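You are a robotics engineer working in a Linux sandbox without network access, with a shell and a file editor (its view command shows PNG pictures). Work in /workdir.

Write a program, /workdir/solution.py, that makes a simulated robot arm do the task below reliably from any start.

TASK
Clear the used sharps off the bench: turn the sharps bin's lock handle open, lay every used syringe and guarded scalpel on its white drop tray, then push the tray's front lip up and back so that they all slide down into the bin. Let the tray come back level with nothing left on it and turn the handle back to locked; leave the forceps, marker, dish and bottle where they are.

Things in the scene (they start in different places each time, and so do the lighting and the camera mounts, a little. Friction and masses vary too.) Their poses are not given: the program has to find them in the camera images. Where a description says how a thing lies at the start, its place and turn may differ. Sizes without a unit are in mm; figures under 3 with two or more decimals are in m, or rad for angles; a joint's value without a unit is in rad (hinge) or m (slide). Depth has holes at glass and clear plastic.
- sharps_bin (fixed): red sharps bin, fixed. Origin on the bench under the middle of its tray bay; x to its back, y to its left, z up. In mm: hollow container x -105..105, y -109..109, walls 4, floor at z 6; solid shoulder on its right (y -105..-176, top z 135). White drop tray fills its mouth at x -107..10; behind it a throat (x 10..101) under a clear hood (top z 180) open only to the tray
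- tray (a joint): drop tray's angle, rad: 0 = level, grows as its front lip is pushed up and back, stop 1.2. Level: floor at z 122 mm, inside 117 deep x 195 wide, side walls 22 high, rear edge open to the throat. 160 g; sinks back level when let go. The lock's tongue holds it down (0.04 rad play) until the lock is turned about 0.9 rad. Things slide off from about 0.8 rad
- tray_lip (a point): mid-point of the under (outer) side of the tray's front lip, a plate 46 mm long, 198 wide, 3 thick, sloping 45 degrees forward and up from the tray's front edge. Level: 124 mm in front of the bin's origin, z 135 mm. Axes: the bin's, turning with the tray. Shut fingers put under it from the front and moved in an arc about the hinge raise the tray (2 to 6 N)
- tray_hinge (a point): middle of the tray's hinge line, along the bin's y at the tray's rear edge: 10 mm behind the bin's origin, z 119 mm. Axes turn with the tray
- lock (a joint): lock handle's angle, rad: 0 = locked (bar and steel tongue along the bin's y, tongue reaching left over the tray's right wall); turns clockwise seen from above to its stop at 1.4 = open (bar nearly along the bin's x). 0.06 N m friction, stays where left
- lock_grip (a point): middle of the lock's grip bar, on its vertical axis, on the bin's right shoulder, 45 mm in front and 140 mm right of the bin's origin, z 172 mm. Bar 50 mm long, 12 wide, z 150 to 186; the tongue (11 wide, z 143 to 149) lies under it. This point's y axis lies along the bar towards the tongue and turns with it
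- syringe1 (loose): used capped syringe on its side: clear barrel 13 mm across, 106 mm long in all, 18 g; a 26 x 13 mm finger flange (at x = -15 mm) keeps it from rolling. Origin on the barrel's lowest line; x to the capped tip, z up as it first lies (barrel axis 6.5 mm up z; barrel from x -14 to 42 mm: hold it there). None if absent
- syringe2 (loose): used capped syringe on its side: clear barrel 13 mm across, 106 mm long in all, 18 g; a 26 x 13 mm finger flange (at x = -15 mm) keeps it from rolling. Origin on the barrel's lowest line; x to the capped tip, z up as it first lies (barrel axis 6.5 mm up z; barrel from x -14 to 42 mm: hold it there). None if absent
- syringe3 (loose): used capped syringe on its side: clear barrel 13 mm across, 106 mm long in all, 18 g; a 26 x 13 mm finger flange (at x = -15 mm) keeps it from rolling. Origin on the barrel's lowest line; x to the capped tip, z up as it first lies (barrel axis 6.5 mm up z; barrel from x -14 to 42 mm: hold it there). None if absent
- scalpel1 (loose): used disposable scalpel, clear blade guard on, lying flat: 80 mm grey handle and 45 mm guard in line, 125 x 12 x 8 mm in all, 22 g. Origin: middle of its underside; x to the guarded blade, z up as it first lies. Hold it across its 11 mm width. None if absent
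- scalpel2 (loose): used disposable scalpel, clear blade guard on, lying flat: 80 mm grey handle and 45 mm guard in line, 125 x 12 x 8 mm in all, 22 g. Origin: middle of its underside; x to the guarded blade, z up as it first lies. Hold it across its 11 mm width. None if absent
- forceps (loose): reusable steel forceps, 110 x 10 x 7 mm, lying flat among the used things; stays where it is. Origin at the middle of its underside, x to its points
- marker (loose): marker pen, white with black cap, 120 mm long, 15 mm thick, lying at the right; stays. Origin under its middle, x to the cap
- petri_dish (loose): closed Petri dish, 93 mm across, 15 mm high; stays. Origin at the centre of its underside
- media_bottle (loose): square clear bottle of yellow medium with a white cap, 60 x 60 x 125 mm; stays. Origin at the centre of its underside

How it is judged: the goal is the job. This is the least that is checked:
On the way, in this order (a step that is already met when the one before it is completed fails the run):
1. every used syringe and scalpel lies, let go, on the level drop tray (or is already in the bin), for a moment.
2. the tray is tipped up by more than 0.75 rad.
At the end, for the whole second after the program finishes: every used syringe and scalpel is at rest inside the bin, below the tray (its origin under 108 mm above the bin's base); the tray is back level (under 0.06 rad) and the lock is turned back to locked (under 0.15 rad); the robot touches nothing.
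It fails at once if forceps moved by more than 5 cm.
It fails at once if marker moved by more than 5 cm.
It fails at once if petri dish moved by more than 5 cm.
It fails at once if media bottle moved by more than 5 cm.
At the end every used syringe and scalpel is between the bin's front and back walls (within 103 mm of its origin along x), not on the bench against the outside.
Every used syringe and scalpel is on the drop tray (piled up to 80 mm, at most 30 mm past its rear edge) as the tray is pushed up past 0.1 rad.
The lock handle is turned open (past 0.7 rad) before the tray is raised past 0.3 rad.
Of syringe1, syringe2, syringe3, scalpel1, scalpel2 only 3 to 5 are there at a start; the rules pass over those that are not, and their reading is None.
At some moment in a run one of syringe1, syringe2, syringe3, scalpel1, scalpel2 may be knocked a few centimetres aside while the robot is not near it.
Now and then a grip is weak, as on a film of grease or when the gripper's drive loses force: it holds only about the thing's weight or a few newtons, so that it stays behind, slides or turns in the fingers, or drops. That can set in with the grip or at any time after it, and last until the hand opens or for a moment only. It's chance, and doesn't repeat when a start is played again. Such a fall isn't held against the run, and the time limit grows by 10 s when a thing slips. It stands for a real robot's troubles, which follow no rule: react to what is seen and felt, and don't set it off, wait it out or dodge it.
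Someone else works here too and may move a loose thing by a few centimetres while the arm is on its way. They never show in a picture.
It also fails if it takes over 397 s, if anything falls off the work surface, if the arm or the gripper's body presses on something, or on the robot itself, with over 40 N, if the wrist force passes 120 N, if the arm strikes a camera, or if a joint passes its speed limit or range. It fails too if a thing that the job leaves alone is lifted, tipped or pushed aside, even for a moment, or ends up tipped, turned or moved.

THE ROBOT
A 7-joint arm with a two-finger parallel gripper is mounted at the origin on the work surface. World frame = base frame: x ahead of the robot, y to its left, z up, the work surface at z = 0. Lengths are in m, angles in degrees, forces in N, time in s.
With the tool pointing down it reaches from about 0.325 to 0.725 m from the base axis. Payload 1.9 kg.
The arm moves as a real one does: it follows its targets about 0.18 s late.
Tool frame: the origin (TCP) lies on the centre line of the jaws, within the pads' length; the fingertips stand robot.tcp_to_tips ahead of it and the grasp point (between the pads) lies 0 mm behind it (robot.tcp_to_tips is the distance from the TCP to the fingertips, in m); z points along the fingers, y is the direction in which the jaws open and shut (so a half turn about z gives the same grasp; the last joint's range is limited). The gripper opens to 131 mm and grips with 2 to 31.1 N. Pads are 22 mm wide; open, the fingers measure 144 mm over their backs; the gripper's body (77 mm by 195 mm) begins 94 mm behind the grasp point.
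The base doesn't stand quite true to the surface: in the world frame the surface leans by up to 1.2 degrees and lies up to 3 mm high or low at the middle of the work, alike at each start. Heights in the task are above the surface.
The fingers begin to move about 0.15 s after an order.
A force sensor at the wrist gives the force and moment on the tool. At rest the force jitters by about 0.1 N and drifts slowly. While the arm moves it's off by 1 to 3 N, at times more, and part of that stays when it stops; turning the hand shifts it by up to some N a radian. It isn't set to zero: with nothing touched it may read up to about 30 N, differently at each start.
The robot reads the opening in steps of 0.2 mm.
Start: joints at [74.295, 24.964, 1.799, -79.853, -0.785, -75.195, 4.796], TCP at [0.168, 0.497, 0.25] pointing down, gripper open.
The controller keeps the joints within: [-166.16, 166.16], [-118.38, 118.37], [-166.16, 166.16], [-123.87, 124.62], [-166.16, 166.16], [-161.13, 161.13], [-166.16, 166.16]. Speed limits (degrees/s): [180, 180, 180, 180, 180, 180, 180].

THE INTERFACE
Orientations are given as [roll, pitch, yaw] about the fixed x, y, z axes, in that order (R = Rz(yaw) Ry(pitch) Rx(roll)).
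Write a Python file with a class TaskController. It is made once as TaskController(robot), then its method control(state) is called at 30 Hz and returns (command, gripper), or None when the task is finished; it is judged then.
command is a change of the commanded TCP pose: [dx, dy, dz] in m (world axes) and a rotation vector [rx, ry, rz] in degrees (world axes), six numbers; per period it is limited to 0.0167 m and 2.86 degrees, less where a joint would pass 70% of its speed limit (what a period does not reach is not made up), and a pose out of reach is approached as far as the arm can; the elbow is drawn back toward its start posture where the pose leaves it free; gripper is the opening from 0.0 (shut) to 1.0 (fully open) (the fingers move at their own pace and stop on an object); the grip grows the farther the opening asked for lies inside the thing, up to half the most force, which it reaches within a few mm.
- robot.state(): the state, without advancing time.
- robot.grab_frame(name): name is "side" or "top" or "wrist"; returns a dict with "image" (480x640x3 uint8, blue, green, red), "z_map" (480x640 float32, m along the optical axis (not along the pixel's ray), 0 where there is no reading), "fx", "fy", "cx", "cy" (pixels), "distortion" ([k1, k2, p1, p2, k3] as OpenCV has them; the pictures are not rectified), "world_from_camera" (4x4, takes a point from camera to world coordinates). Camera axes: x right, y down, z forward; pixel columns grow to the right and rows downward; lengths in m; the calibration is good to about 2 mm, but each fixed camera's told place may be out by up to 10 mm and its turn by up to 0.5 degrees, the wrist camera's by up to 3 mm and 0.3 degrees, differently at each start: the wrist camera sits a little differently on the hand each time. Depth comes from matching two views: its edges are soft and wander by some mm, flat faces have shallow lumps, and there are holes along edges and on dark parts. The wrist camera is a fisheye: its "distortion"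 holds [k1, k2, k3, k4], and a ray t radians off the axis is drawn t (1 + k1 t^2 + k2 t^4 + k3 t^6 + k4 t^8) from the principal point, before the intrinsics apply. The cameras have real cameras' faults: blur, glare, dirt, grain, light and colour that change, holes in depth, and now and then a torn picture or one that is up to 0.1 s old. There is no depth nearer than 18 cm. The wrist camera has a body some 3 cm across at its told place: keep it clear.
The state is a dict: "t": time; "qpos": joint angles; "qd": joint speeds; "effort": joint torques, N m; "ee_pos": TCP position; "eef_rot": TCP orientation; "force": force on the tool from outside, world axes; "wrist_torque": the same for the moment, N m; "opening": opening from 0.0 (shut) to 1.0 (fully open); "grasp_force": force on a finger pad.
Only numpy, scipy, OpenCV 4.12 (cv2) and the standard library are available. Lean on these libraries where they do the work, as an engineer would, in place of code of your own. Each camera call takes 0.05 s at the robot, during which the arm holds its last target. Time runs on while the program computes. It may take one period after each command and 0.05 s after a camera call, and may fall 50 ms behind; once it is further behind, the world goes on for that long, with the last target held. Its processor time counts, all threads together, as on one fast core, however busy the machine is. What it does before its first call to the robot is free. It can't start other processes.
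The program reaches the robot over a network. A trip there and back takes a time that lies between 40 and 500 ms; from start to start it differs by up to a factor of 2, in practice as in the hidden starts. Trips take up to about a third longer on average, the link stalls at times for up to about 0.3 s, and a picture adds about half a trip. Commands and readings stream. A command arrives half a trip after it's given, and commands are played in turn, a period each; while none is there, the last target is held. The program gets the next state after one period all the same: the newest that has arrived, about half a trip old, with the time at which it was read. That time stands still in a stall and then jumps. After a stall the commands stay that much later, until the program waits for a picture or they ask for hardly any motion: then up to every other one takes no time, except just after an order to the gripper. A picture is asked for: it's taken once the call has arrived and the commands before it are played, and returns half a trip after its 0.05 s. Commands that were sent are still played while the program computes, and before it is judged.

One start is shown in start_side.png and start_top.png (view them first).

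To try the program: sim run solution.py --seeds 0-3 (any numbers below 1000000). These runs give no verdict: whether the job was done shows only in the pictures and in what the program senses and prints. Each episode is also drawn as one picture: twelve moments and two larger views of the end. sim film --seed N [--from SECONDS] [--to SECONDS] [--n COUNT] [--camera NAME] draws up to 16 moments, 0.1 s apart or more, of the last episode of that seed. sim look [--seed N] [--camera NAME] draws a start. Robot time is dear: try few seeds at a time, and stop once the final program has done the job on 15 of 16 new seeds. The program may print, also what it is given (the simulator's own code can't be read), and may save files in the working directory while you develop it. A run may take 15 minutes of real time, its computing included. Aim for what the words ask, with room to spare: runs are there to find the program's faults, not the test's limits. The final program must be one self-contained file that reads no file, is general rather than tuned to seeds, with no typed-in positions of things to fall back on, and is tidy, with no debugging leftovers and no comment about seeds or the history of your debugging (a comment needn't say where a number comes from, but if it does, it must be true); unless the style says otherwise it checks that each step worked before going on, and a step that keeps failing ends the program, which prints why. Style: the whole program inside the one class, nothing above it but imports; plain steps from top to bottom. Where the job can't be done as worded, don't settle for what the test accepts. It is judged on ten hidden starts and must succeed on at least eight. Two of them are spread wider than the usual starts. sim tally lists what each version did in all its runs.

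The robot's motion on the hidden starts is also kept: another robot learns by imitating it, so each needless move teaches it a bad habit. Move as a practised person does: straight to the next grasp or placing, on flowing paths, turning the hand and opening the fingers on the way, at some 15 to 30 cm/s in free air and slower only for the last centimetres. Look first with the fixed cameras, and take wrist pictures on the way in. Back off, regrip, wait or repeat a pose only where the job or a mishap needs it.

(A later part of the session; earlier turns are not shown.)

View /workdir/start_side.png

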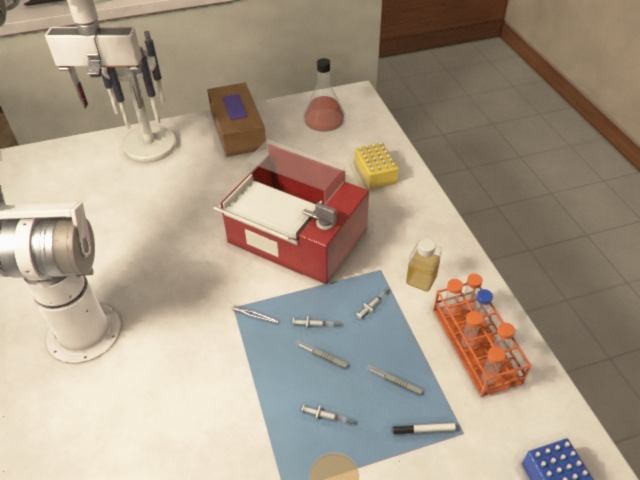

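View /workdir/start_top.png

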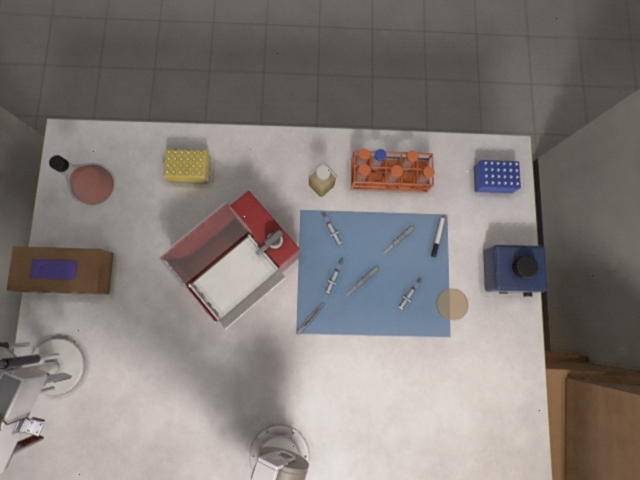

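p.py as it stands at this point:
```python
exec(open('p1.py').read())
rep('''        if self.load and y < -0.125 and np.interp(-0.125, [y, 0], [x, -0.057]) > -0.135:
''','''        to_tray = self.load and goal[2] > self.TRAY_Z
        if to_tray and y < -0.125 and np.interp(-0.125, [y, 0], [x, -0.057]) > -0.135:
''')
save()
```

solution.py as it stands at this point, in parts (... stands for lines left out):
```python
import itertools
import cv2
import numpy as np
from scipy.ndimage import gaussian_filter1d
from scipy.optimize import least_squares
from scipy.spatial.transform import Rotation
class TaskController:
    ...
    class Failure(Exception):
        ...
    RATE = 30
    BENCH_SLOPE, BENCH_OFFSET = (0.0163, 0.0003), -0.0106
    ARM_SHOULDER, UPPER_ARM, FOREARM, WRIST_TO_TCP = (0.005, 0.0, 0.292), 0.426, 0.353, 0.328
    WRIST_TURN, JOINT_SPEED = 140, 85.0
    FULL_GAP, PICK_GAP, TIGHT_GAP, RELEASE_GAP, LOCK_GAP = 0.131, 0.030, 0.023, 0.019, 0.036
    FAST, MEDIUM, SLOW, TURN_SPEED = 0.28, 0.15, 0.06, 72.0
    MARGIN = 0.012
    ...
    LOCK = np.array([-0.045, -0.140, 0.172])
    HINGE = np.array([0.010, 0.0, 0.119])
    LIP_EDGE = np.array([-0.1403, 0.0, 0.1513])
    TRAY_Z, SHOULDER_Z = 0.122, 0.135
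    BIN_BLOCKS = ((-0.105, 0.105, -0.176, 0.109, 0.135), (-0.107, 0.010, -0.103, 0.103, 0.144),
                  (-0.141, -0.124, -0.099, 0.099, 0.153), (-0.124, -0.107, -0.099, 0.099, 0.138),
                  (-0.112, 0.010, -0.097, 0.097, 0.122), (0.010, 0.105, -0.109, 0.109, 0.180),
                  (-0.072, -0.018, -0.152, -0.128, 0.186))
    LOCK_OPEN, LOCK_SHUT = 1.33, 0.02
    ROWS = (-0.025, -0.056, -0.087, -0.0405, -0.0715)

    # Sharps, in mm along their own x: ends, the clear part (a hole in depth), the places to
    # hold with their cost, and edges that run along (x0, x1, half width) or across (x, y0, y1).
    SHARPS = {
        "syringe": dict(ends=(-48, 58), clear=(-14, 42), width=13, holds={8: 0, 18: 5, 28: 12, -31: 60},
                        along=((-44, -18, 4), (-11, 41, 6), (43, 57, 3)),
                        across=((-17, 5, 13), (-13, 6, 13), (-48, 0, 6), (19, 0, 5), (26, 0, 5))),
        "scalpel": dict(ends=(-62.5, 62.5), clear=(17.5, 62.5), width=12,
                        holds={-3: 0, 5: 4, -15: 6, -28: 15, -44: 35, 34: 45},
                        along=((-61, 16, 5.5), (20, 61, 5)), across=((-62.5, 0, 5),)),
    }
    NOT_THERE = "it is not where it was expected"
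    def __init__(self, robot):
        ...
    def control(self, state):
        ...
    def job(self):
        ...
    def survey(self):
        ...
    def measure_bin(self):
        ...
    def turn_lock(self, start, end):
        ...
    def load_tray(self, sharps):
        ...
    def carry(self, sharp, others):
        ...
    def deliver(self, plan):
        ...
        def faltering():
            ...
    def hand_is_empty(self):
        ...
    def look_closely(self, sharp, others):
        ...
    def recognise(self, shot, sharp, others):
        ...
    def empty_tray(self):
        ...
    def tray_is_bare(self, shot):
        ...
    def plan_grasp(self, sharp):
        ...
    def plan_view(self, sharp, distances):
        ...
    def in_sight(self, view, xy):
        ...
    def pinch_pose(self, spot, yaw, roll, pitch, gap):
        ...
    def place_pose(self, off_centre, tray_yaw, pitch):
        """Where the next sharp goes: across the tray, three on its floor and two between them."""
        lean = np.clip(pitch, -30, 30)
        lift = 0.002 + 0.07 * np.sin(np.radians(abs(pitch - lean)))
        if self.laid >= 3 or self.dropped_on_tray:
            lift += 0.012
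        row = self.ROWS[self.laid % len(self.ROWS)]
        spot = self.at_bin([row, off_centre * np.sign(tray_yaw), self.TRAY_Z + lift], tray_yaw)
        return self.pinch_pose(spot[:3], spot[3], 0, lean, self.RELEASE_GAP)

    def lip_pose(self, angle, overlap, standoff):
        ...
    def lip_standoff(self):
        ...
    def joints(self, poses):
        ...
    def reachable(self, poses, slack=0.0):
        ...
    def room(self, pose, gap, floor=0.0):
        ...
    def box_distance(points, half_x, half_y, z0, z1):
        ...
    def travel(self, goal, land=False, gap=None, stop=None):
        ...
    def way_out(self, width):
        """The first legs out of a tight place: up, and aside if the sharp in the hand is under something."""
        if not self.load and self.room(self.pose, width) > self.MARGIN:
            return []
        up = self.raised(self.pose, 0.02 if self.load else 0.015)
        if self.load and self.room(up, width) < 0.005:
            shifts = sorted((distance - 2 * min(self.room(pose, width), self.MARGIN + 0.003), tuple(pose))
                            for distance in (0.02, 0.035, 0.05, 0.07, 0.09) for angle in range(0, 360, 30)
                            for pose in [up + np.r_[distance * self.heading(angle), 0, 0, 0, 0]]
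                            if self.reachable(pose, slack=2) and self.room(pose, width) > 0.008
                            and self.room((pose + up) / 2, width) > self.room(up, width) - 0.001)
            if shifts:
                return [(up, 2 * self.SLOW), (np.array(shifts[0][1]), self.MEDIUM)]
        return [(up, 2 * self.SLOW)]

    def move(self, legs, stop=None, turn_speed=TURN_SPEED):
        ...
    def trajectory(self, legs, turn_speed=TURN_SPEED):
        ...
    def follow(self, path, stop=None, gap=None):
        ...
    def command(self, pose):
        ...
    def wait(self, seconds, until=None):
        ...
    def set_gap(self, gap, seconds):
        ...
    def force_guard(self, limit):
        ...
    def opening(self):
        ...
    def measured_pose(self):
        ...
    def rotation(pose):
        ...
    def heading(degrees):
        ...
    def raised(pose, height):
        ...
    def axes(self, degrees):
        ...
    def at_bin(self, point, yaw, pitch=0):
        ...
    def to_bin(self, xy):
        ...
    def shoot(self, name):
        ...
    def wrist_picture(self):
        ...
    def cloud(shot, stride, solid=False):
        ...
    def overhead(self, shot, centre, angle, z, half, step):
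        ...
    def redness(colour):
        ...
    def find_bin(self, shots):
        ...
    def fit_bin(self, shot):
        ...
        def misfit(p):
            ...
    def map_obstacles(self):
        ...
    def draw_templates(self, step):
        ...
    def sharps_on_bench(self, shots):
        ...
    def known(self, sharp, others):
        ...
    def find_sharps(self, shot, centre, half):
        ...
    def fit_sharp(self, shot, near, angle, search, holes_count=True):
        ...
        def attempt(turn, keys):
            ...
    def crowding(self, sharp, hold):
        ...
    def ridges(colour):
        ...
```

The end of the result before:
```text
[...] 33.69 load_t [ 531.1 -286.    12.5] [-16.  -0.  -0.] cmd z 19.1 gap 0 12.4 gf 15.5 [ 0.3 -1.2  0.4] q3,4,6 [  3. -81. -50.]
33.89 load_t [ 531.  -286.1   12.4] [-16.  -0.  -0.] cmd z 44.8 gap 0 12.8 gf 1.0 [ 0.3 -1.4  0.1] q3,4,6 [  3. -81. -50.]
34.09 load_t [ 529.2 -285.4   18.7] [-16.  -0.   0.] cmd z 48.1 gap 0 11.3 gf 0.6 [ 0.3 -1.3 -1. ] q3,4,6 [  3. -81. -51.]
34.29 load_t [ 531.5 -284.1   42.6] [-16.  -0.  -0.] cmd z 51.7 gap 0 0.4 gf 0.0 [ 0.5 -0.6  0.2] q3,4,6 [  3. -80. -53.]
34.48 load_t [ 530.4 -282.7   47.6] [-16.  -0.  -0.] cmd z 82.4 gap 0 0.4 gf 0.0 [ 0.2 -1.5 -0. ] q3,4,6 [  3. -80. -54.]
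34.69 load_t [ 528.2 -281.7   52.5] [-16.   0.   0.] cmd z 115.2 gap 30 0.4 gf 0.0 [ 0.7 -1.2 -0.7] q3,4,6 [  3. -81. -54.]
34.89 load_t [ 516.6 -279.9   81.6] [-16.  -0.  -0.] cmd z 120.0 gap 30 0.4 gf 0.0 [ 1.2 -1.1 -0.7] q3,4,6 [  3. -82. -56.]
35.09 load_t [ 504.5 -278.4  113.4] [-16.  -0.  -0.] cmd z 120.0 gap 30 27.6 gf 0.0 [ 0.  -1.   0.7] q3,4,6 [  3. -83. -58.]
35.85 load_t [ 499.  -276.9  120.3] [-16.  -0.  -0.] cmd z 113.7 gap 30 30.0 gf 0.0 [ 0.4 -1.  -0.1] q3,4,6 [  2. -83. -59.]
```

```bash
cd /workdir && cat > p.py <<'EOF'
exec(open('p1.py').read())
rep('''        if not self.load and self.room(self.pose, width) > self.MARGIN:
''','''        lifting = self.load and self.pose[2] < 0.03
        if not lifting and self.room(self.pose, width) > self.MARGIN:
''')
rep("ROWS = (-0.025, -0.056, -0.087, -0.0405, -0.0715)","ROWS = (-0.087, -0.056, -0.025, -0.0715, -0.0405)")
rep('''"""Where the next sharp goes: across the tray, three on its floor and two between them."""''',
    '''"""Where the next sharp goes: across the tray from the front, three on its floor and two between them."""''')
save()
EOF
python3 p.py; awk 'length>120' solution.py; OMP_NUM_THREADS=1 python3 dry.py 15 12 36; OMP_NUM_THREADS=1 timeout 1500 python3 wide.py 2>&1 | grep -v '^Done' | tail -40
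```

```text
Done: 4 sharps are in the bin and it is locked.
15 T 48 qmin [ -24.    9.  -15. -115.  -11.  -86. -110.] qmax [ 74.  53.  13. -49.   9. -23.  92.] qd [34. 35. 21. 75. 32. 83. 84.]
    -11/25 -11/18 -11/22 50/22 14/22 -5/20(0.14s) 7/21 50/12 5/21 8/20 16/12 3/22(0.12s) 7/22 12/21 12/19 19/22 -11/25 -10/25 -11/23 -11/18 -11/24
Done: 5 sharps are in the bin and it is locked.
12 T 56 qmin [ -37.    5.  -20. -123.   -7.  -78. -122.] qmax [ 74.  59.  18. -56.  29. -35. 103.] qd [53. 35. 32. 55. 59. 57. 80.]
    -11/25 -11/18 -11/23 15/12 6/22 6/24 50/12 3/20 8/19 50/12 5/24 7/21 50/12 16/22 15/22 17/12 12/22 18/20 -11/25 -5/25 -11/23 -11/18 -11/24
Done: 4 sharps are in the bin and it is locked.
36 T 51 qmin [ -33.    5.  -10. -123.  -35.  -79. -108.] qmax [ 74.  60.  13. -44.   7. -31. 106.] qd [61. 34. 39. 64. 41. 70. 78.]
    -11/25 -11/18 -10/21 41/22 16/21 7/20 7/19 50/12 5/22 8/22 49/12 4/22 7/19 50/12 12/19 13/19 -11/25 -7/25 -10/23 -11/18 -11/24
20 bin [ 0.5   0.22 19.5 ] q4 -123 -63 q6 -32 q7 -97 111 qd 89@7 t 0.9 []
21 bin [ 0.63  0.27 41.26] q4 -121 -35 q6 -24 q7 -116 94 qd 83@7 t 0.8 []
22 bin [ 0.53  0.14 18.28] q4 -123 -46 q6 -34 q7 -105 93 qd 88@7 t 1.0 []
23 bin [ 0.61  0.28 19.76] q4 -122 -55 q6 -24 q7 -93 128 qd 84@6 t 0.9 []
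24 bin [ 0.52  0.21 36.27] q4 -122 -60 q6 -34 q7 -115 79 qd 85@7 t 1.0 []
25 bin [ 0.47  0.08 23.01] q4 -148 -51 q6 -11 q7 -128 96 qd 105@7 t 1.0 []
26 bin [ 0.56  0.15 17.5 ] q4 -125 -75 q6 -8 q7 -112 121 qd 124@7 t 1.0 []
27 bin [ 0.61  0.18 19.48] q4 -120 -63 q6 -24 q7 -102 94 qd 83@6 t 1.0 []
28 bin [ 0.65  0.35 43.33] q4 -111 18 q6 -24 q7 -124 98 qd 1248@3 t 0.9 []
29 bin [ 0.44  0.24 34.21] q4 -126 -58 q6 -41 q7 -109 94 qd 75@7 t 0.9 []
30 bin [ 0.49  0.21 18.41] q4 -124 -80 q6 -31 q7 -97 133 qd 74@7 t 0.9 []
31 bin [ 0.66  0.1  39.89] q4 -119 -25 q6 -32 q7 -128 86 qd 86@7 t 1.0 []
32 bin [ 0.47  0.26 28.95] q4 -123 -80 q6 -33 q7 -102 97 qd 89@7 t 0.9 []
33 bin [ 0.55  0.26 48.6 ] q4 -120 -58 q6 -25 q7 -122 72 qd 88@7 t 0.8 []
34 bin [ 0.43  0.35 23.98] q4 -125 -61 q6 -32 q7 -85 126 qd 84@7 t 0.9 []
35 bin [ 0.52  0.22 49.6 ] q4 -121 -68 q6 -31 q7 -125 71 qd 87@7 t 0.9 []
36 bin [ 0.48  0.2  48.07] q4 -123 -76 q6 -38 q7 -125 93 qd 86@7 t 1.0 []
37 bin [ 0.61  0.29 17.55] q4 -116 -35 q6 -23 q7 -132 111 qd 84@6 t 0.9 []
38 bin [ 0.56  0.16 41.65] q4 -120 -63 q6 -29 q7 -125 70 qd 88@7 t 0.8 []
39 bin [ 0.56  0.25 20.03] q4 -123 -59 q6 -23 q7 -95 102 qd 86@7 t 0.9 []
40 bin [ 0.62  0.29 49.85] q4 -118 -27 q6 -27 q7 -125 69 qd 86@7 t 0.9 []
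41 bin [ 0.68  0.32 19.66] q4 -107 -24 q6 -24 q7 -91 110 qd 85@6 t 1.0 []
42 bin [ 0.63  0.22 46.77] q4 -120 -33 q6 -29 q7 -125 152 qd 86@7 t 0.9 []
43 bin [ 0.6   0.09 15.74] q4 -123 -47 q6 -24 q7 -107 94 qd 83@7 t 0.9 []
44 bin [ 0.46  0.16 30.01] q4 -127 -35 q6 -34 q7 -114 102 qd 90@7 t 0.9 []
45 bin [ 0.58  0.24 43.26] q4 -118 -51 q6 -24 q7 -118 98 qd 87@7 t 1.1 []
46 bin [ 0.67  0.1  25.09] q4 -118 -42 q6 -25 q7 -114 101 qd 85@7 t 1.0 []
47 bin [ 0.62  0.31 32.21] q4 -119 -42 q6 -23 q7 -103 90 qd 91@7 t 0.9 []
48 bin [ 0.53  0.26 34.01] q4 -123 -72 q6 -26 q7 -107 105 qd 87@7 t 0.9 []
49 bin [ 0.52  0.26 29.5 ] q4 -123 -53 q6 -27 q7 -103 107 qd 86@7 t 1.0 []
50 bin [ 0.63  0.34 35.27] q4 -121 -33 q6 -24 q7 -104 90 qd 84@6 t 1.1 []
51 bin [ 0.68  0.18 24.43] q4 -119 -39 q6 -25 q7 -108 82 qd 83@6 t 1.3 []
52 bin [ 0.59  0.26 34.22] q4 -120 -45 q6 -24 q7 -109 85 qd 85@7 t 1.0 []
53 bin [ 0.43  0.3  27.25] q4 -124 -40 q6 -27 q7 -94 120 qd 90@7 t 1.1 []
54 bin [ 0.49  0.24 17.95] q4 -124 -50 q6 -36 q7 -93 105 qd 86@7 t 1.0 []
55 bin [ 0.65  0.35 23.08] q4 -115 -33 q6 -23 q7 -91 105 qd 85@6 t 1.0 []
56 bin [ 0.62  0.09 51.29] q4 -121 -35 q6 -37 q7 -140 72 qd 86@7 t 0.9 []
57 bin [ 0.61  0.23 46.13] q4 -113 -43 q6 -27 q7 -123 68 qd 88@7 t 1.0 []
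58 bin [ 0.51  0.35 23.99] q4 -122 -70 q6 -24 q7 -87 108 qd 85@7 t 1.3 []
59 bin [ 0.58  0.34 19.33] q4 -120 -56 q6 -22 q7 -87 131 qd 83@6 t 1.0 []
```

```bash
cd /workdir && md5sum solution.py && sim run solution.py --seeds 200-203
```

```text
f5a09db13e45a392080ec18eeb2c07d2  solution.py
seed 200: ran (48.48 s, 2.33 s of it while the program computed)
  peaks (forces smoothed over 0.04 s; joint_speed as a share of its limit): {'wrist_N': 4.83, 'joint_speed': 0.47}
  printed:
    Done: 3 sharps are in the bin and it is locked.
seed 201: ran (57.91 s, 2.89 s of it while the program computed)
  peaks (forces smoothed over 0.04 s; joint_speed as a share of its limit): {'wrist_N': 6.7, 'joint_speed': 0.46}; upsets: ['scalpel1 knocked at 10.1 s']
  printed:
    Done: 4 sharps are in the bin and it is locked.
seed 202: ran (63.94 s, 3.56 s of it while the program computed)
  peaks (forces smoothed over 0.04 s; joint_speed as a share of its limit): {'wrist_N': 13.0, 'joint_speed': 0.48}; upsets: ['syringe1 knocked at 31.5 s']
  printed:
    Done: 5 sharps are in the bin and it is locked.
seed 203: ran (47.41 s, 2.15 s of it while the program computed)
  peaks (forces smoothed over 0.04 s; joint_speed as a share of its limit): {'wrist_N': 8.04, 'joint_speed': 0.47}; upsets: ['syringe2 was moved 23 mm at 10.6 s', 'scalpel1 knocked at 14.2 s']
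  printed:
    Done: 3 sharps are in the bin and it is locked.
seed 200 drawn, picture: /workdir/pics/film_75_200.png
seed 201 drawn, picture: /workdir/pics/film_75_201.png
seed 202 drawn, picture: /workdir/pics/film_75_202.png
seed 203 drawn, picture: /workdir/pics/film_75_203.png
4 run
```

View /workdir/pics/film_75_200.png

View /workdir/pics/film_75_201.png

View /workdir/pics/film_75_202.png

View /workdir/pics/film_75_203.png

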